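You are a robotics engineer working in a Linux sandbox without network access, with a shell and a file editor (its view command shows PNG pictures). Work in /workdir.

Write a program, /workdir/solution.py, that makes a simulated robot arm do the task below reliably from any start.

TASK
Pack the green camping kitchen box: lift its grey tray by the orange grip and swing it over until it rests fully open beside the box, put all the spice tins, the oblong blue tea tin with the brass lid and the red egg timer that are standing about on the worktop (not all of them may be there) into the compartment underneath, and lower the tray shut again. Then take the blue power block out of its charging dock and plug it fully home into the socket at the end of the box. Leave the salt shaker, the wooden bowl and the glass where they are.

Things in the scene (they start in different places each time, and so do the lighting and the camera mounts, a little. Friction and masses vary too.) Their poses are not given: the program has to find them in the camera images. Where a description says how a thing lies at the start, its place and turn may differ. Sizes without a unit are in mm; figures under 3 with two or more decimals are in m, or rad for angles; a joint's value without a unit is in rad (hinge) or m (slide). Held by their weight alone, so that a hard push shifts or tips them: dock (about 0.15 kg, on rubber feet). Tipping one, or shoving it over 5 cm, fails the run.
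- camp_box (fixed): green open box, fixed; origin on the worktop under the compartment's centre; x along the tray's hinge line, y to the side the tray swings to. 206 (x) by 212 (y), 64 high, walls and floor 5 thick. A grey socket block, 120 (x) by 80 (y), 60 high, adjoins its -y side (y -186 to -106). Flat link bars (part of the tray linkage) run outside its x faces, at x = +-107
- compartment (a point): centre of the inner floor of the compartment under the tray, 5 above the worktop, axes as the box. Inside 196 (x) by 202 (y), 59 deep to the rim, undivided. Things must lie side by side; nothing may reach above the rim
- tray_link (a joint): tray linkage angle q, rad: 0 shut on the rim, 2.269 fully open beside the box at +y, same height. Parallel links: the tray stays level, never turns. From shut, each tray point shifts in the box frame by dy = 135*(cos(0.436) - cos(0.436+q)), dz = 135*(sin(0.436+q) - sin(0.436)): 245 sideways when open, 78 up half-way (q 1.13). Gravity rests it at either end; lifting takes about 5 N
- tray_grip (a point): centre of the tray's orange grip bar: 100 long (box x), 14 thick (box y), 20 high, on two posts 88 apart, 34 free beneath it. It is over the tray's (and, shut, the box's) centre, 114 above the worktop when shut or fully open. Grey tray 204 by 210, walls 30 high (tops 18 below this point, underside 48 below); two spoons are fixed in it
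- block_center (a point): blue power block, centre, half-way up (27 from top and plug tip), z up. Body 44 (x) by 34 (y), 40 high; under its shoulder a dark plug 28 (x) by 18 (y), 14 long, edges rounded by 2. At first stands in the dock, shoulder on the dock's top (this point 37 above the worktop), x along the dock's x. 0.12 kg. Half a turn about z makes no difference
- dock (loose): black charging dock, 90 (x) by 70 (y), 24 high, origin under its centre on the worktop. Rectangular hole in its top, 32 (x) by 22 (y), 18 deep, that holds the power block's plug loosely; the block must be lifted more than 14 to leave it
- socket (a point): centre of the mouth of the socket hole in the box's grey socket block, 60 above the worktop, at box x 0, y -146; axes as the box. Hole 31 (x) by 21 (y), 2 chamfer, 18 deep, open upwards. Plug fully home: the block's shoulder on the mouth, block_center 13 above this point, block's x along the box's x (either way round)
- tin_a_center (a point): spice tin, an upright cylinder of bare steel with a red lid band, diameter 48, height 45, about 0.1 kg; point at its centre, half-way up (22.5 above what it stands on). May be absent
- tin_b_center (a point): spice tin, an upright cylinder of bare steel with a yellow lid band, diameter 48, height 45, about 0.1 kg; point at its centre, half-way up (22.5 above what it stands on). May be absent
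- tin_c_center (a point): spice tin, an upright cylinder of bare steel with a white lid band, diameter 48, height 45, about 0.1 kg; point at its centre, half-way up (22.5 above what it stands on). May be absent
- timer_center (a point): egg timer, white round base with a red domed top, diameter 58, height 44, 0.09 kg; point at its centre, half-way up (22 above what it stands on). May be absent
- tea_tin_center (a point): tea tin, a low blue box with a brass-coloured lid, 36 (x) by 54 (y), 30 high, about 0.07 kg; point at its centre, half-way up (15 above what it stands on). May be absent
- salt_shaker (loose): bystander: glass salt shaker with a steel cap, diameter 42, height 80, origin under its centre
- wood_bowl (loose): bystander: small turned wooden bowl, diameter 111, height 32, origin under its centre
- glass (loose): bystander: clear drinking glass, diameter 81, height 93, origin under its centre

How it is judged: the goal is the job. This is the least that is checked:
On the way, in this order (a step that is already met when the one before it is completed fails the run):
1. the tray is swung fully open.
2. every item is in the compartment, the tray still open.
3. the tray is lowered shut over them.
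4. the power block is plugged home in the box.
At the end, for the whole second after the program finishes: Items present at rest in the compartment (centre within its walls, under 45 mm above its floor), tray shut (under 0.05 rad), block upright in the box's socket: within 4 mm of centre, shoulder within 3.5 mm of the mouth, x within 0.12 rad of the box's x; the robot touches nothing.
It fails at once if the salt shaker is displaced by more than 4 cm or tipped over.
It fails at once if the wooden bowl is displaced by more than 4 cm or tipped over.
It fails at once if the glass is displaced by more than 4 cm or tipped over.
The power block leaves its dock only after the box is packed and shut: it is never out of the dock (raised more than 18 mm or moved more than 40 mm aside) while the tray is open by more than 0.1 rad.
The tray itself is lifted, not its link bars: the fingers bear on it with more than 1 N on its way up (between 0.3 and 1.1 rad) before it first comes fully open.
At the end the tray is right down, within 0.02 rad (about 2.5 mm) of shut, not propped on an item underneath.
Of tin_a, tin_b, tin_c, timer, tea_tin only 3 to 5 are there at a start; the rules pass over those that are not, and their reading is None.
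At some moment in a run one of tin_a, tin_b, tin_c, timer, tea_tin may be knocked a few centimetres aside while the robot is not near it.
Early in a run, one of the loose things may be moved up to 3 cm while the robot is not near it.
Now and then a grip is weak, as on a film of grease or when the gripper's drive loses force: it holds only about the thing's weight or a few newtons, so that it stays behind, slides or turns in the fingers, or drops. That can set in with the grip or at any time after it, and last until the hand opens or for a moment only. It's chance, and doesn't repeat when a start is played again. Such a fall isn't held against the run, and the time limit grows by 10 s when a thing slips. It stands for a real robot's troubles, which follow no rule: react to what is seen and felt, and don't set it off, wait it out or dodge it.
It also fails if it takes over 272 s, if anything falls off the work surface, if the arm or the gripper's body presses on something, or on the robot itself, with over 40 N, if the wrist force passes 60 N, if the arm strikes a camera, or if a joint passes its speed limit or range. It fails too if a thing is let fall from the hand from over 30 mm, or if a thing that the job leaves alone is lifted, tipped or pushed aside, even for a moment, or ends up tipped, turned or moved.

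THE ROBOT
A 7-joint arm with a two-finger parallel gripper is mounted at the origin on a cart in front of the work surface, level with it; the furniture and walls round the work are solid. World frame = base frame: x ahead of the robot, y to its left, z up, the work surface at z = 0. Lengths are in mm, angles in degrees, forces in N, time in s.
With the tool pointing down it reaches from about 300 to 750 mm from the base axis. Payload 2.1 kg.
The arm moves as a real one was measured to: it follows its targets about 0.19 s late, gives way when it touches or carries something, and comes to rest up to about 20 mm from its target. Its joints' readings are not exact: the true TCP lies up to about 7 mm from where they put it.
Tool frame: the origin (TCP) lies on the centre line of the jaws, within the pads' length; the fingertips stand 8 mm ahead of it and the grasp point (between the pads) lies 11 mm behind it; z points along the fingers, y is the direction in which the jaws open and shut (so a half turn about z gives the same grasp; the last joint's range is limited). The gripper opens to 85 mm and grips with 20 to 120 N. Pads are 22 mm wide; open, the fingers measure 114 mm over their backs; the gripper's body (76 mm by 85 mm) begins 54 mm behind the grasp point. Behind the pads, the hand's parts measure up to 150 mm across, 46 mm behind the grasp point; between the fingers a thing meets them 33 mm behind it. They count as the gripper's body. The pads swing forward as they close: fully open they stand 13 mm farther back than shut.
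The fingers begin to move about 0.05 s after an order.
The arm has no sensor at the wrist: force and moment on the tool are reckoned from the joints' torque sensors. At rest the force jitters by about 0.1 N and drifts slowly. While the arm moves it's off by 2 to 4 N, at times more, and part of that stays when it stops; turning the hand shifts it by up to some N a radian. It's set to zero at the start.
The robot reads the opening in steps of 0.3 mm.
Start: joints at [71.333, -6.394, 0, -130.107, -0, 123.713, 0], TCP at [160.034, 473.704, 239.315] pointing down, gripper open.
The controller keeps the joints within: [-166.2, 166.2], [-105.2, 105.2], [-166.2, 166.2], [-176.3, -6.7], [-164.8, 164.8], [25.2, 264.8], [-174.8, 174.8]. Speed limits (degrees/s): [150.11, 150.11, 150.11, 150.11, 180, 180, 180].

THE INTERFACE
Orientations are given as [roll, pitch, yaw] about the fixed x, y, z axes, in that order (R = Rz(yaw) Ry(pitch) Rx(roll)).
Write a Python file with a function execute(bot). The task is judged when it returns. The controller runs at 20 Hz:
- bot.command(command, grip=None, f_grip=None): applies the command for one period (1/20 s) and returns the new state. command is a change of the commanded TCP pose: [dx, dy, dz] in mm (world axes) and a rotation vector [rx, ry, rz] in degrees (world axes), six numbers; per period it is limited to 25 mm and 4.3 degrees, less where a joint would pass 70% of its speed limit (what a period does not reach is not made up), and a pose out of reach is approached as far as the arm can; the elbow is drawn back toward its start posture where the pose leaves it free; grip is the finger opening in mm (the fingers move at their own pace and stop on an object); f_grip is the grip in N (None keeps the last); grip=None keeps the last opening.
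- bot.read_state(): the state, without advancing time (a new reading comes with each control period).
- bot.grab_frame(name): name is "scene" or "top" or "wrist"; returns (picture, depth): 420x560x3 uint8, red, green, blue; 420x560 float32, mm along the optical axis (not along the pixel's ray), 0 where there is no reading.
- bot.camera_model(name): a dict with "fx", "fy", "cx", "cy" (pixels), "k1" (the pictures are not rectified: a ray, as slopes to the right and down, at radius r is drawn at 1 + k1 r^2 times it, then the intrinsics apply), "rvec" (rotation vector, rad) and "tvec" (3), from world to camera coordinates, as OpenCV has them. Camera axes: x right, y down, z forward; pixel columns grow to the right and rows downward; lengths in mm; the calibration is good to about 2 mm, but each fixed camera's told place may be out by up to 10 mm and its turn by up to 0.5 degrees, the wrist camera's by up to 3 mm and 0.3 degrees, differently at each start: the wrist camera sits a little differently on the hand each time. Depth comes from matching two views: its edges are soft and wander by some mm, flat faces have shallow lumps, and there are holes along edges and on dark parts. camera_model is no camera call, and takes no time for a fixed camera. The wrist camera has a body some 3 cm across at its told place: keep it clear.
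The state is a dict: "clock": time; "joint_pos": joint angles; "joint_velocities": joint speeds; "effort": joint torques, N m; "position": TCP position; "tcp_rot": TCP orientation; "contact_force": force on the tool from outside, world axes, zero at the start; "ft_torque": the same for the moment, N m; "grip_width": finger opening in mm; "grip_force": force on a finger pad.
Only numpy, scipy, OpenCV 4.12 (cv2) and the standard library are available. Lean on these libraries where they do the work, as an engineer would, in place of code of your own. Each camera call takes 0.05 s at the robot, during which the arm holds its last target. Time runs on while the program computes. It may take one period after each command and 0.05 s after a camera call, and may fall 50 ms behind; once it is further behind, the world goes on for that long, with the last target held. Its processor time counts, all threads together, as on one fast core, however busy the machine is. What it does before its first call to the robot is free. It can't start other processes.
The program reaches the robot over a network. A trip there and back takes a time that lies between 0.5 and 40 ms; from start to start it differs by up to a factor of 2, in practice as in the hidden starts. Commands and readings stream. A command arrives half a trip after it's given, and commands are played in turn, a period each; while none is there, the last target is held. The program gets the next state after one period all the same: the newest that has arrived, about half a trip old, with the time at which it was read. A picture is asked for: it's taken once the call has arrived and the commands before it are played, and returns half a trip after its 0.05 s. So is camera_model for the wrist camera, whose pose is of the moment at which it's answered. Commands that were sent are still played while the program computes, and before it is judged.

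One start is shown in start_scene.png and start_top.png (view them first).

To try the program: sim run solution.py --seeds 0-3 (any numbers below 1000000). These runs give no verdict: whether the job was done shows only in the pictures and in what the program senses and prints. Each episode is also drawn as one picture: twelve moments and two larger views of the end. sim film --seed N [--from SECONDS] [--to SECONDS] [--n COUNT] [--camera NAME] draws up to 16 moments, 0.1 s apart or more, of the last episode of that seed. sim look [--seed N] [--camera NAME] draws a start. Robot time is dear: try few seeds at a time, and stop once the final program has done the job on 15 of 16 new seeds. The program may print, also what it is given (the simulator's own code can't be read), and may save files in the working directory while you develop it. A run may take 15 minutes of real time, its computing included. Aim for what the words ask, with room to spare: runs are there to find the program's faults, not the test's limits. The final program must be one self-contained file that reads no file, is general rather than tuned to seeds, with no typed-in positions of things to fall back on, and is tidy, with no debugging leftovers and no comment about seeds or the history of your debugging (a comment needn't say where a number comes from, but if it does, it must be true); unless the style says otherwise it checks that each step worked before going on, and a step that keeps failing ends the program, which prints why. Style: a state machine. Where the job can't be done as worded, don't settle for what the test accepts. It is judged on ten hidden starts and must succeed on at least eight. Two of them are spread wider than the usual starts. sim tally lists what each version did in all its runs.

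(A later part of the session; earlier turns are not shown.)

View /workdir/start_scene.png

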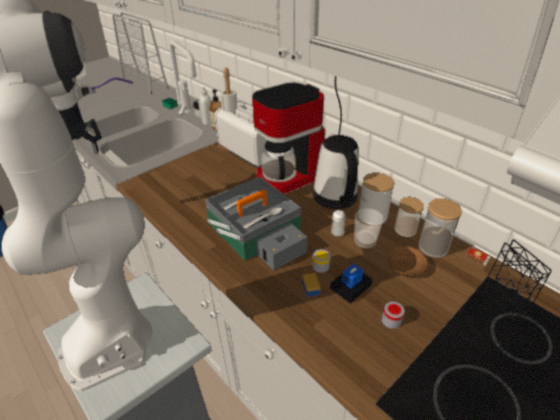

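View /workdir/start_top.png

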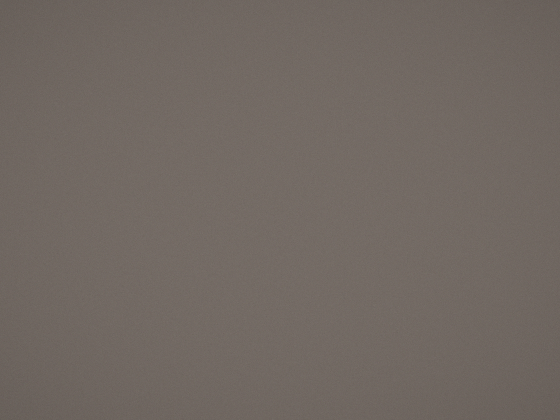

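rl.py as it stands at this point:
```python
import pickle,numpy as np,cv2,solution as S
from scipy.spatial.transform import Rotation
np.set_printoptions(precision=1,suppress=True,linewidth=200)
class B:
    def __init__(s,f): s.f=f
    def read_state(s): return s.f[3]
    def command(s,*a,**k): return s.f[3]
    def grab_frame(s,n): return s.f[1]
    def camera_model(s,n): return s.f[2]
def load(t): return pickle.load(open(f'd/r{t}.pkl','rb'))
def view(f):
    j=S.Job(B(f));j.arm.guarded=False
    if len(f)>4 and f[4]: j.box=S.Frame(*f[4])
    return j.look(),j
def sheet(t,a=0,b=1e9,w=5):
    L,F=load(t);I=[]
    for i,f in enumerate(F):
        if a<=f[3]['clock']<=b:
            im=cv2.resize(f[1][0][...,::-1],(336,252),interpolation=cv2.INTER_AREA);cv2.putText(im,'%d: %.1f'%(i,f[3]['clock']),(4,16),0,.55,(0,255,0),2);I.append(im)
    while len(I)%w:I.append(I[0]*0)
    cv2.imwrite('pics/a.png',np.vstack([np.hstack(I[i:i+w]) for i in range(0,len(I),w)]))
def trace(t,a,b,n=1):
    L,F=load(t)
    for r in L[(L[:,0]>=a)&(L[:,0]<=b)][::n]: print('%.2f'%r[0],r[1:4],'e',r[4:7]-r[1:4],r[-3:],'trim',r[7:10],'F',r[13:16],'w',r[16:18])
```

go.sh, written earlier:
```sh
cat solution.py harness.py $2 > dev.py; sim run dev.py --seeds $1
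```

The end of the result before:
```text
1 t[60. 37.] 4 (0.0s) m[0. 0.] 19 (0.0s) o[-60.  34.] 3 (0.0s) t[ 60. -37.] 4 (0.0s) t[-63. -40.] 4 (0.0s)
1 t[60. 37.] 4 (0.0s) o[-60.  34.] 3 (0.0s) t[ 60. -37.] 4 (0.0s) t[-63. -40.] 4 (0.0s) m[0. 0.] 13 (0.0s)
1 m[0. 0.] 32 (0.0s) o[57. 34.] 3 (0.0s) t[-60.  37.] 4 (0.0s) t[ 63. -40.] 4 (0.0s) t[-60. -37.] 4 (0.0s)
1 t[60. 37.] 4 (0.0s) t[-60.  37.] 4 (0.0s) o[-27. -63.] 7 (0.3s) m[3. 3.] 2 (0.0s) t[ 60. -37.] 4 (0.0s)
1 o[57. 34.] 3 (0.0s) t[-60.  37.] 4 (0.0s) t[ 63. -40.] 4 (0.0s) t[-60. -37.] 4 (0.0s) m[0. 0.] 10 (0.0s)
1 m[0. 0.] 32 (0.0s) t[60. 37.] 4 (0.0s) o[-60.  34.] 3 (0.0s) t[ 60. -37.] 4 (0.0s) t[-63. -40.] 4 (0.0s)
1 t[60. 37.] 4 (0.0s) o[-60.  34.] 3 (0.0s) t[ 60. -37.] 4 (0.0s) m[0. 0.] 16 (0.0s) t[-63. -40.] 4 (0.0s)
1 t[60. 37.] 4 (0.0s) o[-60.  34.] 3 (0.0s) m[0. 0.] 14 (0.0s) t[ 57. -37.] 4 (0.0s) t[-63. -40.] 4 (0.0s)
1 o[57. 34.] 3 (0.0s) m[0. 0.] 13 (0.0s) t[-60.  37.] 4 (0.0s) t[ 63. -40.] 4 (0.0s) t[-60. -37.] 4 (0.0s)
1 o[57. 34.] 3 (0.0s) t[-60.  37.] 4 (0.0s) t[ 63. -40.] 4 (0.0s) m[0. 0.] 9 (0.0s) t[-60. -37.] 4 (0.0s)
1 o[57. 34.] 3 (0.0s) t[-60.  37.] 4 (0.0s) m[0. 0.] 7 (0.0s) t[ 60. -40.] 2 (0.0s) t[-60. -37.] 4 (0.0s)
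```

```bash
cd /workdir; cat > x3.py <<'E'
class JOB(Job):
    def open_tray(s):
        a=s.arm;s.sweep();s.locate_block()
        k=int(abs(s.box.xy.sum())*100)%4;k=K.get(len(find_items(s.heights,s.box,s.fixtures))-0,k) if 0 else k
        item=s.block.as_item();g=plan_grasp(s.obstacles(item),item,0,0.)
        if k%2: g=replace(g,yaw=wrap(g.yaw+np.pi/2,np.pi),opening=66)
        s.travel(at(item.frame.xy,128),down(g.yaw));s.take(item,g,28,60);a.rise(80,speed=40);a.rise(128)
        free=cv2.distanceTransform((s.heights<10).astype(np.uint8),cv2.DIST_L2,5)
        handy=(CELLS[...,0]>400)&(CELLS[...,0]<520)&(CELLS[...,1]<0)&(CELLS[...,1]>-400)
        spot=CELLS[np.unravel_index(np.argmax(free*handy),MAP_SHAPE)]
        yaw=[0,.3,-1.6,-1.3][k];print('variant',k,spot)
        a.move(at(spot,128),down(yaw));a.move(at(spot,128),down(yaw,.75));a.move(at(spot,60));s.lower(at(spot,15),speed=25);a.release(85);a.wait(.5);a.rise(150)
        s.block_xy=spot
        return s.locate_block
E
time sh go.sh 20-22 x3.py
```

```text
seed 20: ran (95.29 s)
  peaks (forces smoothed over 0.04 s; joint_speed as a share of its limit): {'wrist_N': 10.52, 'joint_speed': 0.7}
  printed:
       0.0 s  find_box
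       3.1 s  open_tray
       9.3 s  block at [ 543. -235.   44.], tilted 1 degrees
    variant 1 [ 401. -245.]
      22.4 s  locate_block
      24.1 s  block at [ 399. -253.   14.], tilted 0 degrees
      24.1 s  take_block
      24.1 s  8 mm of room round the block
      30.0 s  plug
      33.4 s  held [-2.9  0.1  0.6] was [-1.5 -0.   1.1] pitch 0.2 socket [  -1.8 -144.8]
      39.2 s  short 0.0 [ 1.9 -0.5  6. ] [  4.1 -11.1  -1. ]
      40.7 s  pressed [ 3.3 -0.4 -5.9] [ 2.9 -9.7 10.2]
      41.8 s  check_plug
      44.2 s  block 5.8 mm off centre, -6.0 mm proud, tilted 0.00
      44.2 s  the block is not home
      44.2 s  locate_block
      45.1 s  block at [ 473. -131.   74.], tilted 0 degrees
      45.1 s  take_block
      45.1 s  9 mm of room round the block
      50.9 s  plug
      52.0 s  held [-6.2  0.1  0.9] was [-0.4  0.   1.8] pitch 0.5 socket [  -2.4 -145.2]
      55.6 s  short 0.0 [-0.2 -0.2  5.7] [  5.1 -11.4   0.2]
      57.2 s  pressed [ 1.5 -1.1 -6. ] [  1.8 -10.2  10.8]
      58.3 s  check_plug
      60.6 s  block 6.7 mm off centre, -6.1 mm proud, tilted 0.00
      60.6 s  the block is not home
      60.6 s  locate_block
      61.5 s  block at [ 471. -132.   74.], tilted 0 degrees
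      61.5 s  take_block
      61.5 s  8 mm of room round the block
      67.3 s  plug
      68.3 s  held [-6.7  0.2  1. ] was [-1.3  0.   1.8] pitch 0.6 socket [  -2.1 -145.2]
      72.3 s  short 0.0 [-0.1 -0.2  5.6] [  5.8 -11.9  -0.1]
      74.0 s  pressed [ 1.4 -1.1 -6. ] [  2.1 -10.6  11. ]
      75.0 s  check_plug
      77.3 s  block 6.8 mm off centre, -6.0 mm proud, tilted 0.00
      77.3 s  the block is not home
      77.3 s  locate_block
      78.2 s  block at [ 471. -132.   74.], tilted 0 degrees
      78.2 s  take_block
      78.2 s  8 mm of room round the block
      84.0 s  plug
      85.0 s  held [-6.9  0.1  1. ] was [-1.1  0.   1.9] pitch 0.7 socket [  -2.2 -145.1]
      89.1 s  short 0.0 [-0.  -0.2  5.6] [  4.4 -11.5  -0.3]
      90.6 s  pressed [ 1.4 -1.1 -6. ] [  2.2 -10.6  10.7]
      91.7 s  check_plug
      94.0 s  block 6.9 mm off centre, -6.0 mm proud, tilted 0.00
      94.0 s  the block is not home
    Giving up: the block is not home (4 times)
    tag 817454 box Frame(xy=array([472.38062675,  20.43265507]), yaw=np.float64(-4.403717079748404e-05))
seed 21: ran (80.57 s, 0.1 s of it while the program computed)
  peaks (forces smoothed over 0.04 s; joint_speed as a share of its limit): {'wrist_N': 14.44, 'joint_speed': 0.81}
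  printed:
       0.0 s  find_box
       2.7 s  open_tray
       9.3 s  block at [ 438. -231.   44.], tilted 1 degrees
    variant 0 [401. -65.]
      22.5 s  locate_block
      25.6 s  block at [368. -76.  22.], tilted 90 degrees
      25.6 s  shift_block
      25.6 s  the fallen block needs shifting
      25.6 s  17 mm of room round the block
      36.5 s  locate_block
      41.2 s  block at [322. 108.  24.], tilted 1 degrees
      41.2 s  take_block
      41.2 s  4 mm of room round the block
      49.2 s  the grasp on the block missed
      49.2 s  locate_block
      51.2 s  block at [321. 108.  24.], tilted 1 degrees
      51.2 s  take_block
      51.2 s  4 mm of room round the block
      59.2 s  the grasp on the block missed
      59.2 s  locate_block
      61.2 s  block at [321. 108.  24.], tilted 1 degrees
      61.2 s  take_block
      61.2 s  1 mm of room round the block
      69.2 s  the grasp on the block missed
      69.2 s  locate_block
      71.2 s  block at [321. 108.  24.], tilted 1 degrees
      71.2 s  take_block
      71.2 s  3 mm of room round the block
      79.2 s  the grasp on the block missed
    Giving up: the grasp on the block missed (4 times)
    tag 854040 box Frame(xy=array([508.52633962, 209.51728564]), yaw=np.float64(-0.09380756903823295))
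seed 22: ran (100.17 s)
  peaks (forces smoothed over 0.04 s; joint_speed as a share of its limit): {'wrist_N': 16.43, 'joint_speed': 0.7}
  printed:
       0.0 s  find_box
       2.6 s  open_tray
       9.1 s  block at [ 564. -132.   44.], tilted 1 degrees
    variant 2 [ 401. -399.]
      22.5 s  locate_block
      25.0 s  block at [ 407. -379.   22.], tilted 90 degrees
      25.0 s  shift_block
      25.0 s  the fallen block needs shifting
      25.0 s  18 mm of room round the block
      35.4 s  locate_block
      39.0 s  block at [ 440. -159.   22.], tilted 90 degrees
      39.0 s  shift_block
      39.0 s  the fallen block needs shifting
      39.0 s  15 mm of room round the block
      50.4 s  locate_block
      52.8 s  block at [ 394. -373.   24.], tilted 1 degrees
      52.8 s  take_block
      52.8 s  18 mm of room round the block
      59.2 s  plug
      61.8 s  held [4.7 0.1 1.3] was [-0.4 -0.   1.7] pitch 0.6 socket [  -2.8 -148.4]
      67.2 s  short 0.0 [-0.3  0.1  5.5] [-0.7  2.3  0.3]
      68.0 s  pressed [ 1.7 -0.2  4.2] [-1.9  2.1  4.3]
      69.1 s  check_plug
      70.5 s  block 5.6 mm off centre, 4.0 mm proud, tilted 0.01
      70.5 s  the block is not home
      70.5 s  locate_block
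      71.4 s  block at [429. -38.  82.], tilted 90 degrees
      71.4 s  shift_block
      71.4 s  the fallen block needs shifting
      71.4 s  3 mm of room round the block
      79.2 s  locate_block
      81.8 s  block at [ 445. -158.   24.], tilted 0 degrees
      81.8 s  take_block
      81.8 s  18 mm of room round the block
      87.5 s  plug
      89.8 s  held [3.8 0.1 3. ] was [-0.5 -0.   3.3] pitch 0.4 socket [  -2.4 -147.9]
      94.3 s  short 0.0 [0.1 0.1 5.4] [0.7 4.  0.4]
      95.5 s  pressed [ 3.4 -0.2  4.2] [-4.2  3.3 14.1]
      96.5 s  check_plug
      98.1 s  block 4.6 mm off centre, 2.0 mm proud, tilted 1.57
      98.1 s  the block is not home
      98.1 s  locate_block
      98.8 s  block at [431. -38.  82.], tilted 90 degrees
      98.8 s  shift_block
      98.8 s  the fallen block needs shifting
    Giving up: the fallen block needs shifting (4 times)
    tag 820617 box Frame(xy=array([427.26560029, 113.03994393]), yaw=np.float64(0.03265228861390446))
seed 20 drawn, picture: /workdir/pics/film_13_20.png
seed 21 drawn, picture: /workdir/pics/film_13_21.png
seed 22 drawn, picture: /workdir/pics/film_13_22.png
3 run

real	3m24.483s
user	0m0.041s
sys	0m0.021s
```

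```bash
cd /workdir; python3 -c "
from rl import *
I=[]
for t in('817454','854040','820617'):
    sheet(t,0,72,w=6);I.append(cv2.imread('pics/a.png'))
cv2.imwrite('pics/a.png',np.vstack(I))"
```

View /workdir/pics/a.png

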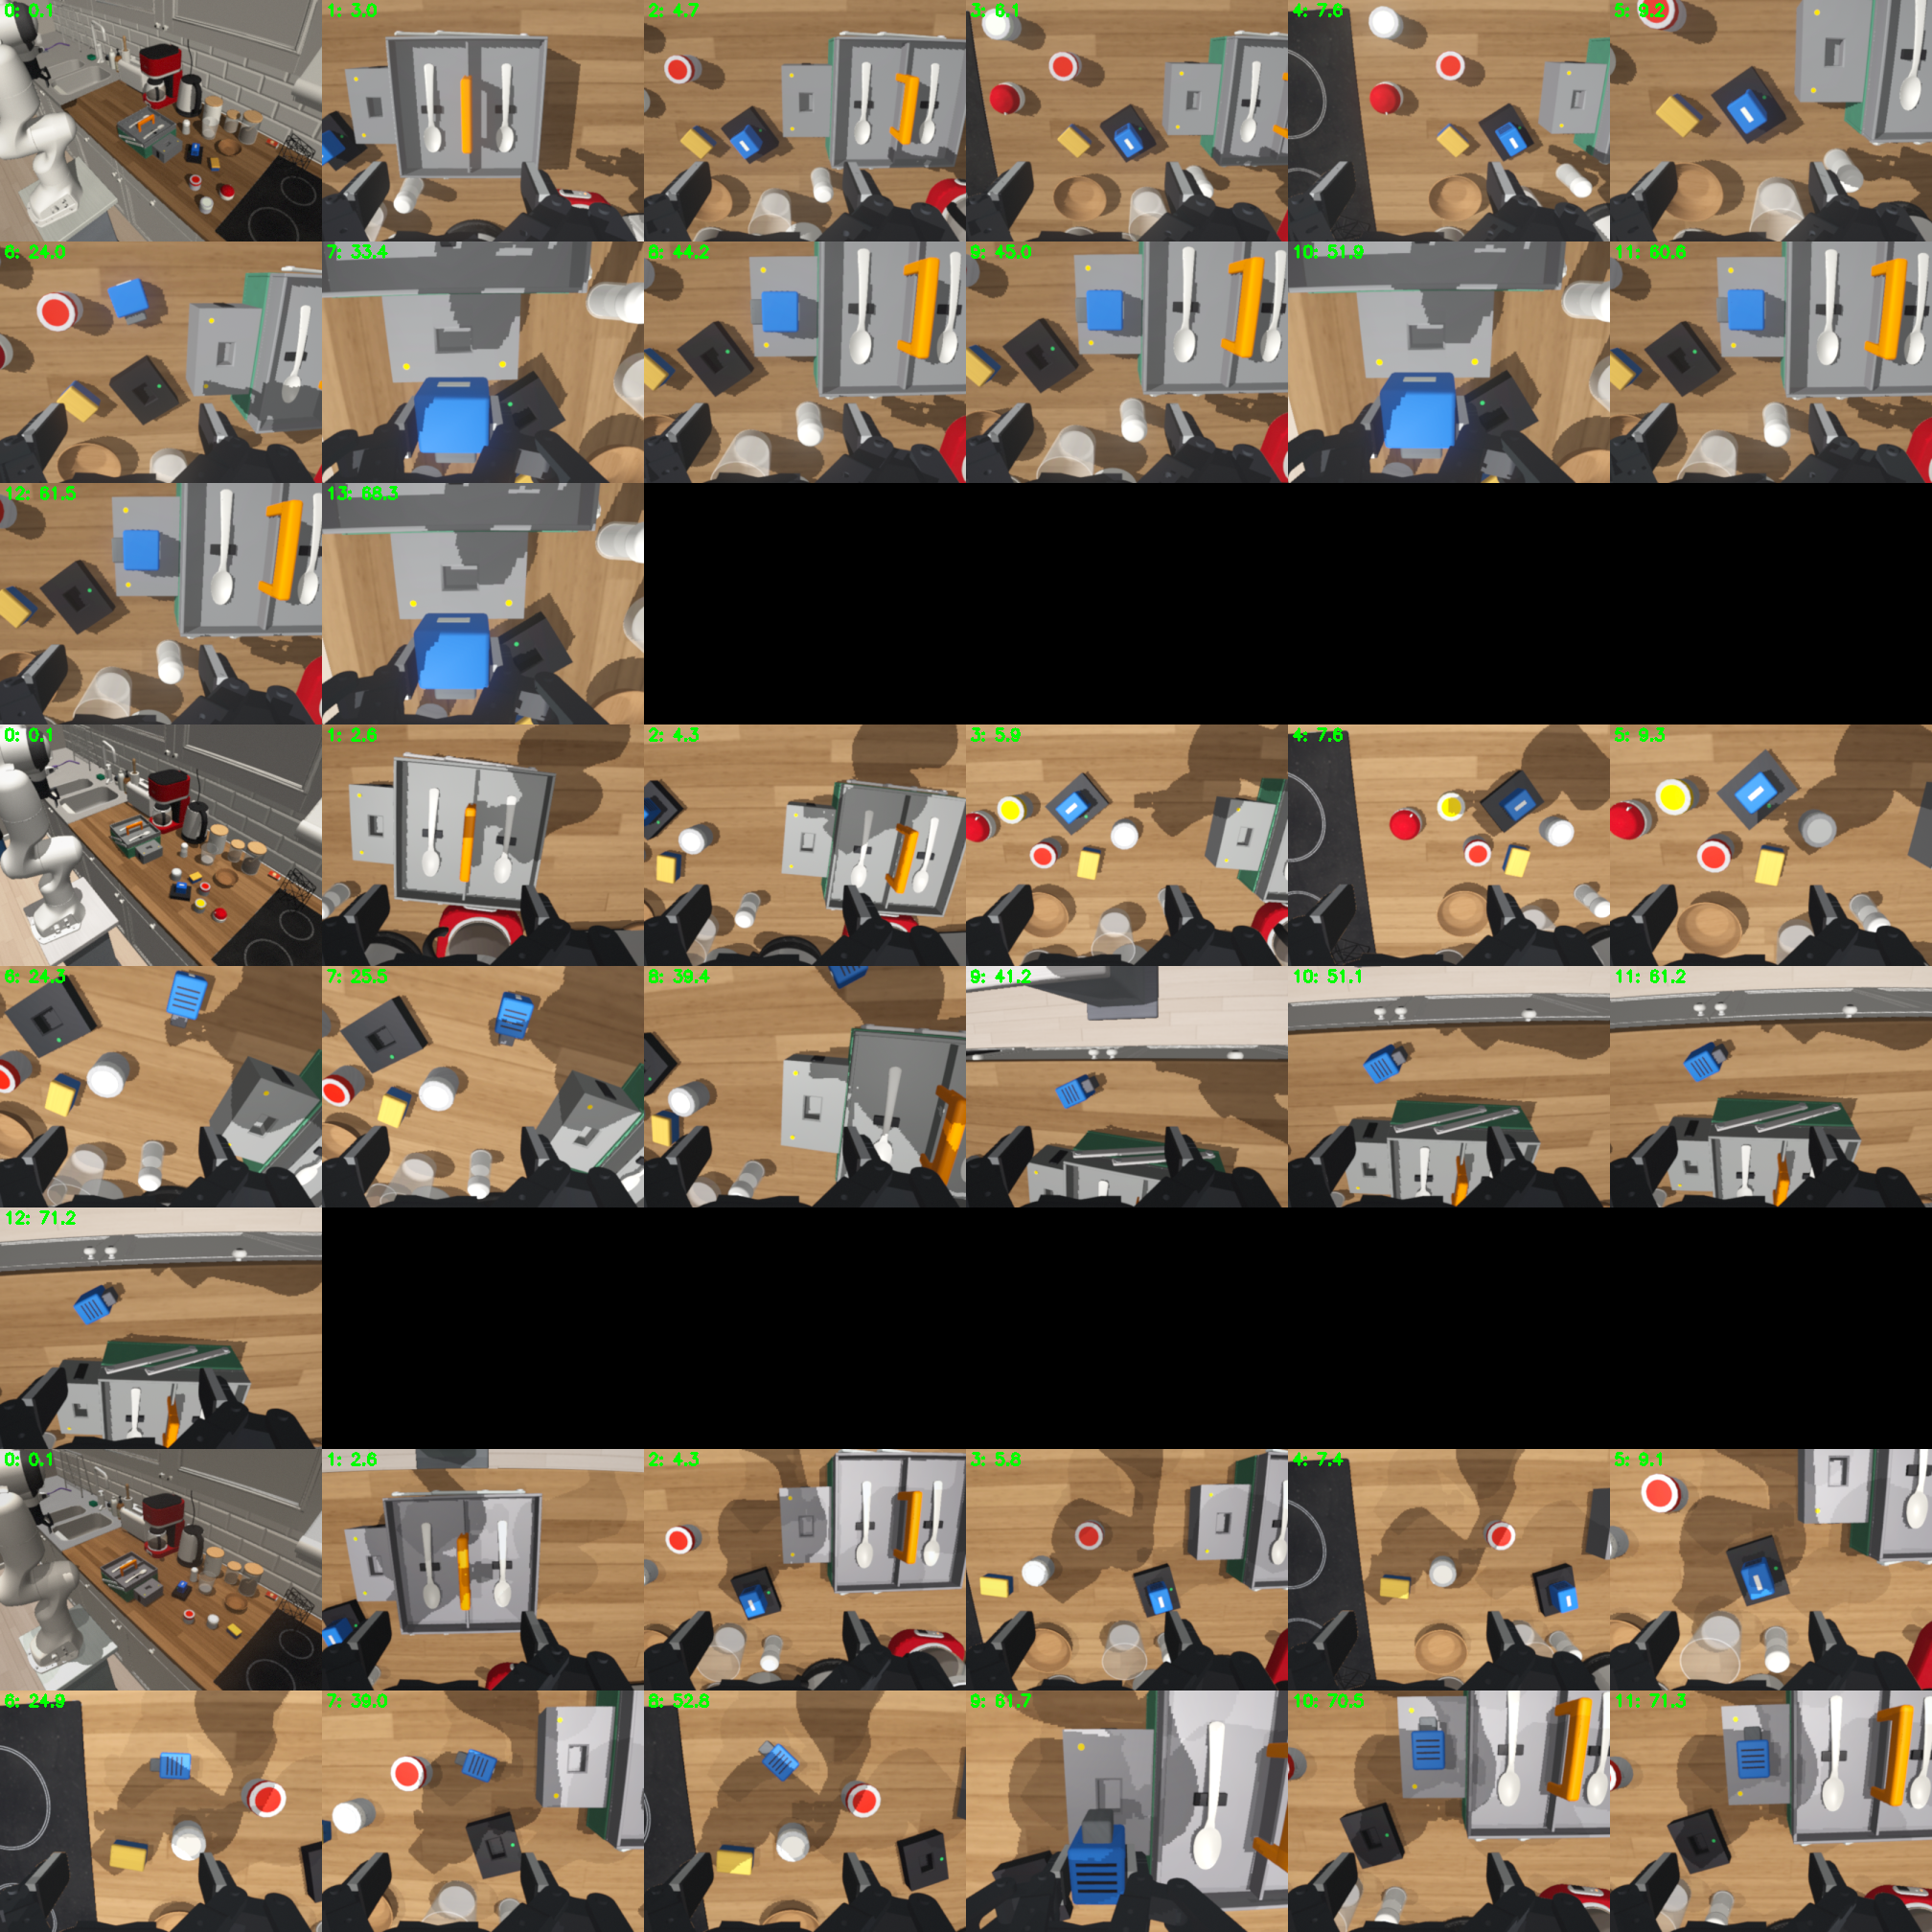

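```bash
cd /workdir; python3 -c "
from rl import *
L,F=load('854040')
for r in L[(L[:,0]>16)&(L[:,0]<42)][::5]: print('%.2f'%r[0],r[1:4],'e',r[4:7]-r[1:4],r[-3:],'trim',r[7:10],np.degrees(r[10:13]),'q',r[18:25].round())
for t in('817454','820617','798068','809539'):
    L,F=load(t);v=np.abs(np.diff(L[:,18:25],axis=0))/np.diff(L[:,0])[:,None];print(v.max(0),L[v.argmax(0),0],np.abs(L[:,7:10]).max(0),np.degrees(np.abs(L[:,10:13]).max(0)),L[:,18:25].min(0),L[:,18:25].max(0))
"
```

```text
16.01 [ 433.8 -210.7  130.7] e [  7.  -19.6   0.3] [0.1 0.8 4.7] trim [ 2.5 -4.5  3.7] [ 0.5 -0.6  0.8] q [ -26.    2.   -1. -138.   -1.  142.   24.]
16.26 [ 422.4 -159.8  130.7] e [  8.2 -45.8  -1.4] [-0.3  0.2 12.5] trim [ 2.2 -4.4  3.4] [ 0.6 -0.5  0.6] q [ -26.    0.    0. -141.   -1.  142.   17.]
16.51 [ 409.6 -103.1  130.7] e [  7.7 -48.8  -3.8] [-0.2 -0.4 14.5] trim [ 2.3 -4.4  3.5] [ 0.5 -0.5  0.6] q [ -22.   -4.    3. -147.   -1.  142.    7.]
16.76 [401.8 -68.4 130.7] e [  3.4 -27.   -2.4] [-0.4 -0.3  9.3] trim [ 2.3 -4.4  3.5] [ 0.5 -0.5  0.6] q [ -17.   -9.    4. -152.    0.  143.   -3.]
17.01 [401.  -65.  130.7] e [-2.6 -2.8 -0.8] [-0.4 -3.   1.2] trim [ 2.5 -4.6  3.6] [ 0.5 -0.5  0.6] q [ -14.  -11.    5. -154.    1.  143.   -9.]
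17.26 [401.  -65.  130.7] e [-5.8  1.  -5.1] [ -1.2 -13.4   0.4] trim [ 3.8 -5.   4.2] [ 0.3 -0.6  0.5] q [ -13.  -14.    4. -159.    4.  150.  -12.]
17.51 [401.  -65.  130.7] e [-12.2   4.2  -8.1] [ -2.4 -17.1   1.1] trim [ 6.2 -5.7  6.5] [-0.2 -0.8  0.8] q [  -6.  -19.   -2. -171.   16.  170.  -22.]
17.76 [401.  -65.  130.7] e [-9.6  7.4  1. ] [ -2.5 -15.    0.5] trim [ 8.6 -7.9  8.4] [-0.9 -1.5  1.2] q [  14.  -20.  -16. -175.   38.  185.  -40.]
18.01 [401.  -65.  101.6] e [ 3.2  5.7 34. ] [ -0.2 -10.7  -2.6] trim [ 10.  -10.    6.9] [-1.5 -2.2  1.1] q [  33.  -21.  -36. -175.   38.  194.  -47.]
18.26 [401.  -65.   64.1] e [16.3 24.8 59.3] [ 1.9 -8.6 -8.4] trim [  9.5 -10.6   6.2] [-1.5 -2.4  0.9] q [  55.  -20.  -59. -175.   25.  201.  -44.]
18.51 [401.  -65.   61.4] e [ 5.6  7.6 33.9] [ 0.7 -9.7 -4.3] trim [  9.2 -10.9   5.9] [-1.4 -2.4  0.8] q [  72.  -19.  -82. -176.   20.  207.  -40.]
18.76 [401.  -65.   56.2] e [ 0.8  1.2 32. ] [  0.1 -10.   -2.7] trim [  8.6 -11.5   4.1] [-1.3 -3.   0.3] q [  76.  -19.  -87. -176.   20.  209.  -40.]
19.01 [401.  -65.   47.9] e [ 0.8  6.2 34.6] [ 0.  -9.4 -2.6] trim [  8.2 -12.7   2.1] [-1.3 -3.5 -0.3] q [  84.  -21.  -94. -176.   20.  213.  -40.]
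19.26 [401.  -65.   38.3] e [-1.8  6.6 34.3] [-0.2 -9.  -2.1] trim [  8.3 -14.4   0.3] [-1.3 -4.  -0.8] q [  92.  -24. -103. -176.   20.  217.  -41.]
19.51 [401. -65.  29.] e [-5.   3.7 31.5] [-0.8 -8.8 -1.1] trim [  9.  -15.8  -1.2] [-1.4 -4.5 -1.2] q [  98.  -28. -110. -175.   20.  221.  -43.]
19.76 [401.  -65.   21.8] e [-5.4  0.8 27.6] [-1.1 -8.5 -0.4] trim [ 10.5 -16.4  -2.7] [-1.6 -4.9 -1.4] q [ 101.  -32. -115. -174.   20.  225.  -45.]
20.01 [401.  -65.   18.1] e [-2.  -1.1 24. ] [-0.9 -7.7 -0.1] trim [ 11.7 -16.4  -4.5] [-1.9 -5.4 -1.5] q [ 104.  -36. -118. -173.   20.  228.  -48.]
20.26 [401.  -65.   17.7] e [ 3.7 -3.3 24.2] [-0.2 -6.3  0.4] trim [ 11.5 -15.7  -6.7] [-2.1 -6.1 -1.5] q [ 105.  -39. -119. -172.   20.  231.  -49.]
20.51 [401.  -65.   17.7] e [ 4.9 -4.1 23.9] [ 0.3 -5.5  0.6] trim [  9.7 -14.2  -9.1] [-2.1 -6.7 -1.3] q [ 105.  -41. -120. -172.   20.  234.  -50.]
20.76 [401.  -65.   17.7] e [ 0.4 -3.7 16.3] [ 0.  -6.   0.6] trim [  9.7 -14.2  -9.1] [-2.1 -6.7 -1.3] q [ 106.  -43. -121. -172.   20.  235.  -52.]
21.01 [401.  -65.   17.7] e [ 1.  -2.  14.3] [-0.2 -6.   0.4] trim [  9.7 -14.2  -9.1] [-2.1 -6.7 -1.3] q [ 106.  -44. -121. -171.   20.  235.  -53.]
21.26 [401.  -65.   17.7] e [ 1.6 -1.7 14.1] [-0.2 -5.9  0.3] trim [  9.7 -14.2  -9.1] [-2.1 -6.7 -1.3] q [ 106.  -44. -121. -171.   20.  235.  -53.]
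21.51 [401.  -65.   17.7] e [ 1.8 -1.4 14. ] [-0.1 -5.8  0.3] trim [  9.7 -14.2  -9.1] [-2.1 -6.7 -1.3] q [ 106.  -45. -121. -171.   20.  235.  -53.]
21.76 [401.  -65.   33.5] e [ 3.2 -2.8 -1.5] [-0.1 -5.7  0.4] trim [  9.2 -13.9 -10.5] [-2.2 -7.1 -1.2] q [ 106.  -45. -121. -171.   20.  235.  -53.]
22.01 [401.  -65.   85.2] e [ 14.1 -25.3 -35.9] [ 0.4 -4.2  4.1] trim [  8.3 -12.9 -11.7] [-2.2 -7.5 -1. ] q [ 102.  -43. -117. -170.   23.  235.  -53.]
22.26 [401. -65. 137.] e [ 34.4 -39.8 -25.7] [-0.1 -1.   5.5] trim [  8.1 -12.7 -11.9] [-2.2 -7.5 -1. ] q [  85.  -35.  -97. -171.   30.  225.  -52.]
22.51 [401.5 -65.  153.2] e [ 17.2 -28.3 -13.2] [-0.6 -2.9  4.9] trim [  8.  -12.6 -12. ] [-2.2 -7.6 -0.9] q [  65.  -30.  -71. -174.   42.  215.  -54.]
22.76 [416.  -65.  167.7] e [ -9.6 -28.2 -23.6] [-0.4  4.4  6.1] trim [  7.2 -11.8 -11.5] [-2.3 -7.8 -0.7] q [  57.  -28.  -59. -173.   55.  209.  -60.]
23.01 [441.3 -65.  193. ] e [-45.  -74.6 -49.9] [ 2.3 16.9 12.6] trim [  7.4 -11.  -10.7] [-2.3 -8.  -0.5] q [  50.  -22.  -53. -163.   84.  202.  -83.]
23.26 [459.2 -65.  210.9] e [-53.  -63.1 -61.8] [ 1.3 26.  15.6] trim [  7.7 -10.7 -10.4] [-2.3 -7.9 -0.4] q [  61.  -21.  -63. -151.  112.  204. -109.]
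23.51 [461.  -65.  212.7] e [-13.  -19.2 -23.1] [ 2.5 24.1  2.1] trim [  8.2 -10.2  -9.9] [-2.3 -7.8 -0.3] q [  83.  -30.  -75. -138.  119.  219. -129.]
23.76 [461.  -65.  212.7] e [-18.2 -33.3 -25.1] [  5.   16.7 -10.5] trim [  8.4 -10.   -9.7] [-2.2 -7.7 -0.2] q [  92.  -38.  -83. -132.  119.  231. -146.]
24.01 [461.  -65.  212.7] e [-22.9 -29.9 -34.4] [  3.7  14.8 -13.5] trim [  8.4 -10.   -9.7] [-2.2 -7.7 -0.2] q [  94.  -41.  -84. -131.  119.  233. -149.]
24.26 [461.  -65.  212.7] e [-22.4 -27.9 -34. ] [  3.9  14.7 -14.2] trim [  8.4 -10.   -9.7] [-2.2 -7.7 -0.2] q [  95.  -41.  -84. -131.  119.  234. -149.]
24.59 [444.5 -70.4 212.5] e [ -5.2 -23.3 -33.3] [  3.9  14.8 -14.4] trim [ 9.9 -8.5 -8.2] [-1.8 -7.3 -0.6] q [  95.  -41.  -84. -131.  118.  234. -149.]
24.84 [428.1 -75.8 212.2] e [  6.3 -25.2 -28.2] [  3.8  15.  -13.6] trim [11.  -7.4 -7.1] [-1.5 -7.  -0.9] q [  92.  -42.  -83. -132.  118.  235. -149.]
25.09 [428.1 -75.8 212.2] e [ -8.1 -31.9 -29.2] [  3.8  14.5 -13.2] trim [11.3 -7.  -6.7] [-1.4 -6.9 -1. ] q [  89.  -42.  -81. -134.  118.  235. -149.]
25.34 [428.1 -75.8 212.2] e [ -9.8 -29.6 -29.6] [  3.8  14.4 -13.6] trim [11.3 -7.  -6.7] [-1.4 -6.9 -1. ] q [  89.  -42.  -81. -134.  118.  235. -149.]
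25.68 [424.6 -75.8 207.5] e [ -6.3 -29.1 -24.7] [  3.7  14.4 -13.5] trim [11.8 -6.6 -6.2] [-1.3 -6.7 -1.2] q [  89.  -42.  -81. -134.  118.  235. -149.]
25.93 [394.3 -75.8 166.2] e [ 21.6 -29.4  14.6] [  3.6  14.3 -12.7] trim [13.6 -4.7 -4.4] [-0.7 -6.2 -1.7] q [  89.  -42.  -81. -135.  118.  235. -149.]
26.18 [368.7 -75.8 131.3] e [ 23.9 -29.2  15.6] [  2.4  14.5 -13. ] trim [13.7 -4.5 -4.2] [-0.7 -6.2 -1.7] q [  85.  -41.  -81. -141.  116.  229. -147.]
26.43 [367.8 -75.8 110.8] e [  2.1 -25.8   4.4] [  1.3  14.7 -13. ] trim [13.7 -4.3 -4. ] [-0.6 -6.1 -1.8] q [  83.  -39.  -82. -148.  112.  223. -143.]
26.68 [367.8 -75.8  69.3] e [ 11.  -31.2  26.1] [  2.2  16.4 -13.6] trim [13.5 -3.7 -3.4] [-0.5 -5.9 -2. ] q [  85.  -36.  -86. -149.  107.  217. -139.]
26.93 [367.8 -75.8  64.1] e [  6.1 -25.8  -7.9] [  1.5  15.4 -13.2] trim [13.2 -3.5 -3.2] [-0.4 -5.9 -2. ] q [  94.  -32.  -96. -152.  100.  211. -130.]
27.18 [367.8 -75.8  64.1] e [  1.7 -22.8 -12. ] [  1.5  14.8 -13.2] trim [12.7 -1.9 -1.6] [-0.  -5.4 -2.5] q [  95.  -31.  -97. -152.  100.  210. -128.]
27.43 [367.8 -75.8  64.1] e [  1.6 -22.7 -12. ] [  1.5  14.7 -13.1] trim [12.   0.5  0.8] [ 0.6 -4.7 -3.2] q [  95.  -31.  -97. -152.  100.  210. -128.]
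27.68 [367.8 -75.8  64.1] e [  0.8 -22.7 -11. ] [  1.3  14.3 -11.8] trim [11.5  2.9  3.2] [ 1.2 -4.  -3.9] q [  95.  -32.  -97. -152.  101.  211. -129.]
27.93 [367.8 -75.8  64.1] e [-10.1 -19.8 -13.4] [  0.7  12.5 -10.6] trim [12.6  5.3  5.6] [ 1.6 -3.3 -4.6] q [  95.  -34.  -97. -152.  103.  213. -130.]
28.18 [367.8 -75.8  64.1] e [-17.  -16.2 -14.4] [ 0.1 11.2 -9.8] trim [15.   7.7  8. ] [ 1.8 -2.7 -5.2] q [  95.  -35.  -97. -151.  105.  215. -130.]
28.43 [367.8 -75.8  64.1] e [-15.9 -14.2 -12.4] [-0.1 10.6 -9.2] trim [17.4 10.1 10.4] [ 1.8 -2.  -5.9] q [  96.  -37.  -97. -150.  106.  217. -131.]
28.68 [367.8 -75.8  64.1] e [-12.8 -11.1  -9.3] [-0.1 10.  -8.5] trim [19.8 12.5 12.8] [ 1.7 -1.3 -6.6] q [  97.  -38.  -97. -149.  107.  219. -131.]
28.93 [367.8 -75.8  61.3] e [-9.8 -8.1 -3.5] [-0.1  9.4 -8. ] trim [22.2 14.9 15.2] [ 1.6 -0.6 -7.3] q [  98.  -39.  -97. -148.  108.  220. -131.]
29.18 [367.8 -75.8  47.3] e [ 2.3 -1.4 12. ] [-0.8 10.1 -8. ] trim [23.9 16.6 16.9] [ 1.5  0.  -7.9] q [  99.  -40.  -97. -146.  108.  221. -131.]
29.43 [367.8 -75.8  31.9] e [12.3 -6.8 21.4] [ 0.1 10.1 -7.6] trim [22.9 17.3 16.3] [ 1.4  0.4 -8.3] q [ 103.  -40. -101. -144.  107.  221. -130.]
29.68 [367.8 -75.8  27.1] e [ 7.3 -3.4  9.9] [-0.3  8.8 -7.1] trim [21.9 18.3 15.3] [ 1.4  0.7 -8.6] q [ 106.  -41. -104. -145.  105.  221. -127.]
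29.93 [367.8 -75.8  27.1] e [-4.7  1.9 -1.9] [-1.3  7.1 -6.6] trim [21.6 18.1 14.9] [ 1.1  1.2 -9.1] q [ 107.  -42. -106. -145.  104.  221. -127.]
30.18 [367.8 -75.8  27.1] e [-7.7 -0.5 -1.7] [-0.7  6.5 -6.3] trim [23.8 17.8 15.8] [ 0.7  1.9 -9.8] q [ 107.  -43. -106. -145.  104.  222. -126.]
30.43 [367.8 -75.8  27.1] e [-6.6 -0.6 -0.5] [ 0.   6.  -6.1] trim [26.2 18.1 16.3] [  0.5   2.6 -10.5] q [ 108.  -43. -106. -145.  104.  223. -126.]
30.68 [367.8 -75.8  27.1] e [-2.8 -1.2 -0.1] [ 0.4  5.6 -5.7] trim [28.2 18.4 16.4] [  0.6   3.3 -11.2] q [ 109.  -44. -106. -143.  104.  224. -126.]
30.93 [367.8 -75.8  27.1] e [-0.7 -1.2 -0.3] [ 0.3  5.  -4.7] trim [28.9 18.9 16.5] [  0.8   4.  -11.5] q [ 109.  -45. -106. -142.  105.  226. -126.]
31.18 [367.8 -75.8  27.1] e [ 0.4 -0.5 -0.4] [ 0.2  4.5 -4. ] trim [29.  19.1 16.5] [  0.8   4.2 -11.5] q [ 109.  -46. -106. -141.  105.  227. -126.]
31.43 [367.8 -75.8  28.5] e [ 1.3 -0.2 -1.6] [ 0.1  4.2 -3.7] trim [29.  19.1 16.5] [  0.8   4.2 -11.5] q [ 110.  -47. -106. -141.  105.  227. -126.]
31.68 [367.8 -75.8  41.1] e [  2.8  -3.7 -11.7] [ 0.6  3.9 -3.4] trim [29.  19.1 16.7] [  0.8   4.2 -11.5] q [ 110.  -47. -106. -140.  106.  228. -126.]
31.93 [367.8 -75.8  51.7] e [14.3 -8.9 -6.1] [ 1.4  4.5 -2.6] trim [29.  19.1 16.5] [  0.8   4.2 -11.5] q [ 109.  -47. -104. -138.  107.  230. -128.]
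32.17 [367.8 -75.8  66.7] e [ 14.2  -6.2 -12.9] [ 1.   4.5 -2.9] trim [28.  20.1 15.7] [  1.    4.5 -11.5] q [ 108.  -47. -103. -138.  109.  231. -129.]
32.42 [367.8 -75.8  81.2] e [ 11.3  -6.3 -12.1] [ 1.   3.9 -2.5] trim [26.9 21.2 15.5] [  1.2   4.8 -11.5] q [ 106.  -47. -100. -137.  111.  233. -130.]
32.67 [367.8 -75.8 118.9] e [  7.3  -3.9 -34. ] [ 0.7  3.3 -2.2] trim [25.9 21.7 15.6] [  1.3   5.1 -11.5] q [ 104.  -47.  -97. -137.  114.  235. -132.]
32.92 [368.7 -75.6 130.1] e [  6.4  -2.3 -11.1] [ 0.4  3.2 -1.7] trim [25.6 21.9 15.6] [  1.4   5.2 -11.5] q [ 101.  -47.  -92. -135.  118.  239. -135.]
33.17 [378.2 -73.3 130.1] e [-1.2 -2.7 -3.7] [0.  3.8 2.5] trim [24.4 22.1 15.9] [  1.4   5.6 -11.5] q [ 100.  -47.  -90. -135.  119.  240. -139.]
33.42 [396.4 -69.  130.1] e [-13.6  -3.5  -3.4] [-1.7  3.9  8.2] trim [23.  22.2 16.9] [  1.4   6.  -11.5] q [ 100.  -49.  -90. -134.  119.  240. -148.]
33.67 [419.4 -63.4 130.1] e [-18.2  -3.7   0.5] [-3.7  3.7 11.7] trim [22.8 22.1 17.2] [  1.2   6.2 -11.5] q [ 102.  -54.  -90. -130.  117.  244. -164.]
33.92 [442.4 -57.9 130.1] e [-21.6 -10.    6.7] [-2.3  3.6 15.4] trim [22.6 22.3 16.9] [  1.    6.4 -11.5] q [ 106.  -68.  -87. -127.  108.  256. -173.]
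34.17 [460.6 -53.5 130.1] e [-49.8  50.  -15.7] [-6.5  1.5 17.8] trim [23.  22.  16.9] [  0.8   6.6 -11.4] q [ 112.  -80.  -85. -130.  102.  262. -175.]
34.42 [470.1 -51.2 130.1] e [-82.8 105.9 -24.8] [-7.3  1.2 14. ] trim [23.7 21.3 17.7] [  0.6   6.7 -11.2] q [ 118.  -83.  -84. -136.   99.  263. -175.]
34.67 [471.  -51.  119.2] e [-99.5 128.8 -14.2] [-6.9  1.8  8.7] trim [25.1 19.9 19.1] [  0.2   7.1 -10.7] q [ 121.  -83.  -84. -139.   98.  263. -175.]
34.92 [471.  -51.   77.9] e [-97.1 130.5  16.7] [-6.8  3.2  7.9] trim [26.6 18.5 20.5] [ -0.2   7.5 -10.3] q [ 121.  -84.  -85. -140.   95.  262. -174.]
35.17 [471.  -51.   66.7] e [-99.6 129.2 -11.1] [-7.   2.1  8.1] trim [26.8 18.2 20.8] [ -0.3   7.6 -10.3] q [ 121.  -85.  -91. -140.   91.  260. -174.]
35.42 [471.  -51.   62.3] e [-102.8  126.1  -18.2] [-6.7  1.1  8.7] trim [28. 17. 22.] [-0.6  7.8 -9.9] q [ 121.  -85.  -92. -140.   91.  259. -174.]
35.67 [471.  -51.   53.8] e [-102.4  127.9  -10.8] [-6.9  1.1  8.6] trim [30.1 14.9 24. ] [-1.2  8.2 -9.3] q [ 121.  -85.  -92. -140.   91.  259. -174.]
35.92 [471.  -51.   42.9] e [-104.4  130.8   -6.8] [-6.9  0.8  8.1] trim [31.8 13.3 25.7] [-1.7  8.5 -8.8] q [ 122.  -85.  -93. -140.   90.  258. -174.]
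36.17 [471.  -51.   31.5] e [-98.7 128.5  -4.8] [-6.3  0.8  8.7] trim [33.2 11.9 27.1] [-2.1  8.7 -8.4] q [ 122.  -85.  -95. -138.   90.  257. -174.]
36.42 [372.3  77.5  26.7] e [ 4.8  9.  -5. ] [-1.2  0.7  4.2] trim [33.4 11.6 27.4] [-2.1  8.7 -8.4] q [ 123.  -83.  -96. -139.   89.  254. -169.]
36.67 [372.3  77.5  38. ] e [-51.1  77.4 -23.5] [-2.8 -0.5  8. ] trim [34.4 10.6 28.3] [-2.4  8.7 -8.1] q [ 132.  -81.  -97. -146.   87.  251. -149.]
36.92 [372.3  77.5  89.9] e [-107.1  123.5  -62.6] [-1.2 -2.   4. ] trim [35.9  9.1 29.8] [-2.8  8.5 -7.7] q [ 142.  -76.  -95. -150.   91.  249. -139.]
37.17 [372.3  77.5 128.8] e [-102.5  109.9  -48.7] [-0.2 -1.6  5.8] trim [36.1  9.  30. ] [-2.9  8.5 -7.6] q [ 138.  -69.  -87. -150.  102.  248. -142.]
37.42 [378.7  72.3 133.4] e [-87.7 117.1 -14.7] [-2.3  1.3  3.6] trim [36.3  8.7 30.3] [-2.9  8.5 -7.5] q [ 134.  -64.  -81. -148.  107.  246. -146.]
37.67 [403.1  52.6 146. ] e [-105.4  132.9  -18.5] [-1.8  1.9 -3.8] trim [37.5  7.5 31.4] [-3.3  8.7 -7.2] q [ 134.  -59.  -81. -146.  111.  245. -145.]
37.92 [439.6  23.  164.8] e [-115.3  146.2  -23.9] [-0.5  2.3 -9.5] trim [37.9  7.2 31.8] [-3.3  8.8 -7.1] q [ 133.  -55.  -83. -140.  115.  245. -142.]
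38.17 [479.2  -9.1 185.3] e [-115.1  138.9  -26.5] [  3.7   1.8 -11.5] trim [38.   7.  31.9] [-3.3  8.8 -7.1] q [ 133.  -50.  -87. -132.  120.  248. -136.]
38.42 [511.9 -35.5 202.2] e [-106.4  129.4  -21.2] [ 6.9  0.9 -9.3] trim [38.1  6.9 32.1] [-3.2  8.9 -7. ] q [ 135.  -47.  -93. -122.  122.  253. -129.]
38.67 [529.4 -49.7 211.2] e [-93.9 120.6 -14.2] [ 9.3 -0.5 -4.1] trim [38.3  6.7 32.2] [-3.2  8.9 -7. ] q [ 139.  -47.  -99. -112.  124.  258. -124.]
38.92 [531.  -51.  212.1] e [-79.5 109.6  -9.8] [10.4 -1.3  1.5] trim [38.8  6.2 32.7] [-3.   8.8 -6.8] q [ 141.  -46. -103. -107.  126.  260. -122.]
39.17 [531.  -51.  212.1] e [-73.9 109.9  -7.1] [10.1 -0.8  2.2] trim [39.1  6.  33. ] [-3.   8.7 -6.8] q [ 141.  -46. -103. -105.  126.  260. -122.]
39.51 [527.2 -46.8 212.1] e [-69.9 106.1  -7. ] [10.1 -0.8  2.2] trim [39.6  5.5 33.5] [-2.8  8.7 -6.6] q [ 142.  -46. -103. -105.  126.  260. -122.]
39.76 [489.   -4.2 212.6] e [-45.7  72.6  -9.7] [ 9.2 -3.   2.7] trim [40.   3.6 35.3] [-2.3  8.3 -6.1] q [ 142.  -46. -103. -106.  128.  260. -122.]
40.01 [432.5  58.6 213.4] e [-32.8  52.3  -6.4] [ 8.6 -5.4  3. ] trim [40.   3.5 35.5] [-2.3  8.3 -6. ] q [ 144.  -44. -100. -111.  133.  259. -115.]
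40.26 [394.2 101.2 213.9] e [-51.7  78.4  -2.7] [ 9.2 -4.7  2.3] trim [40.   3.4 35.5] [-2.2  8.2 -6. ] q [ 151.  -40.  -98. -116.  137.  257. -105.]
40.51 [390.4 105.4 213.9] e [-83.1 112.5  -2.9] [10.3 -2.3  1.3] trim [40.   3.3 35.6] [-2.2  8.2 -6. ] q [ 158.  -38.  -97. -119.  138.  255.  -98.]
40.76 [390.4 105.4 213.9] e [-89.  105.4  -7.3] [11.6 -2.6  0.9] trim [40.   3.2 35.6] [-2.2  8.2 -6. ] q [ 158.  -37.  -97. -120.  138.  255.  -98.]
41.01 [390.4 105.4 213.9] e [-87.2 100.3  -8.1] [11.7 -2.8  1.6] trim [40.   3.2 35.6] [-2.2  8.2 -6. ] q [ 157.  -37.  -97. -120.  138.  255.  -98.]
41.34 [389.5 105.5 212.8] e [-86.9  99.7  -7.4] [11.8 -2.9  0.7] trim [40.   2.7 36.1] [-2.   8.1 -5.9] q [ 157.  -37.  -97. -120.  138.  255.  -98.]
41.59 [379.7 105.9 201. ] e [-77.1 102.7   3.6] [11.  -3.7 -6.2] trim [40.   0.4 38.4] [-1.4  7.4 -5.2] q [ 157.  -37.  -97. -120.  138.  255.  -95.]
41.84 [362.2 106.5 179.8] e [-69.8 107.   20.4] [  9.7  -6.  -12.7] trim [40.  -0.7 39.2] [-1.1  7.1 -4.9] q [ 157.  -37.  -97. -121.  140.  253.  -86.]
[ 35.7  41.7  33.8  46.  124.7  48.4 124.9] [ 1.4 22.1 22.9 23.2 18.3 23.2 23.1] [15.3 14.8 15.1] [2.2 5.1 3. ] [ -42.8  -26.9  -22.7 -153.7   -9.3  113.  -150.4] [  71.3   25.1   13.3 -106.2   97.9  159.2   76.9]
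[ 35.8  37.6  22.4  37.4 125.   41.1 120. ] [ 1.2 79.8  8.2 69.7 18.4 18.2 18.5] [15.8 10.4 13.6] [5.7 5.8 3.3] [ -42.   -26.1  -21.6 -151.9  -89.3  112.7  -91. ] [  71.3   24.    15.  -105.9    4.8  161.2  140.2]
[ 34.5  37.9  27.2  64.5  53.4  74.2 103.6] [65.3 29.4 30.4 35.2 64.9 23.9 64.8] [8.4 6.4 9.9] [1.  0.9 0.9] [ -53.7  -16.8  -24.2 -153.6  -35.1  106.5 -121.7] [ 71.3  34.8  29.  -80.8  19.2 173.2  59.5]
[ 33.2  45.2  35.   63.5  79.5  69.4 100.9] [ 31.2  30.1  65.4  37.1  29.9  40.9 107.2] [7.8 5.8 9.9] [1.  1.5 1.7] [ -46.7  -16.8  -23.5 -163.5  -48.2  107.6  -59.3] [ 71.3  32.3  39.3 -85.9  17.3 172.1 145. ]
```

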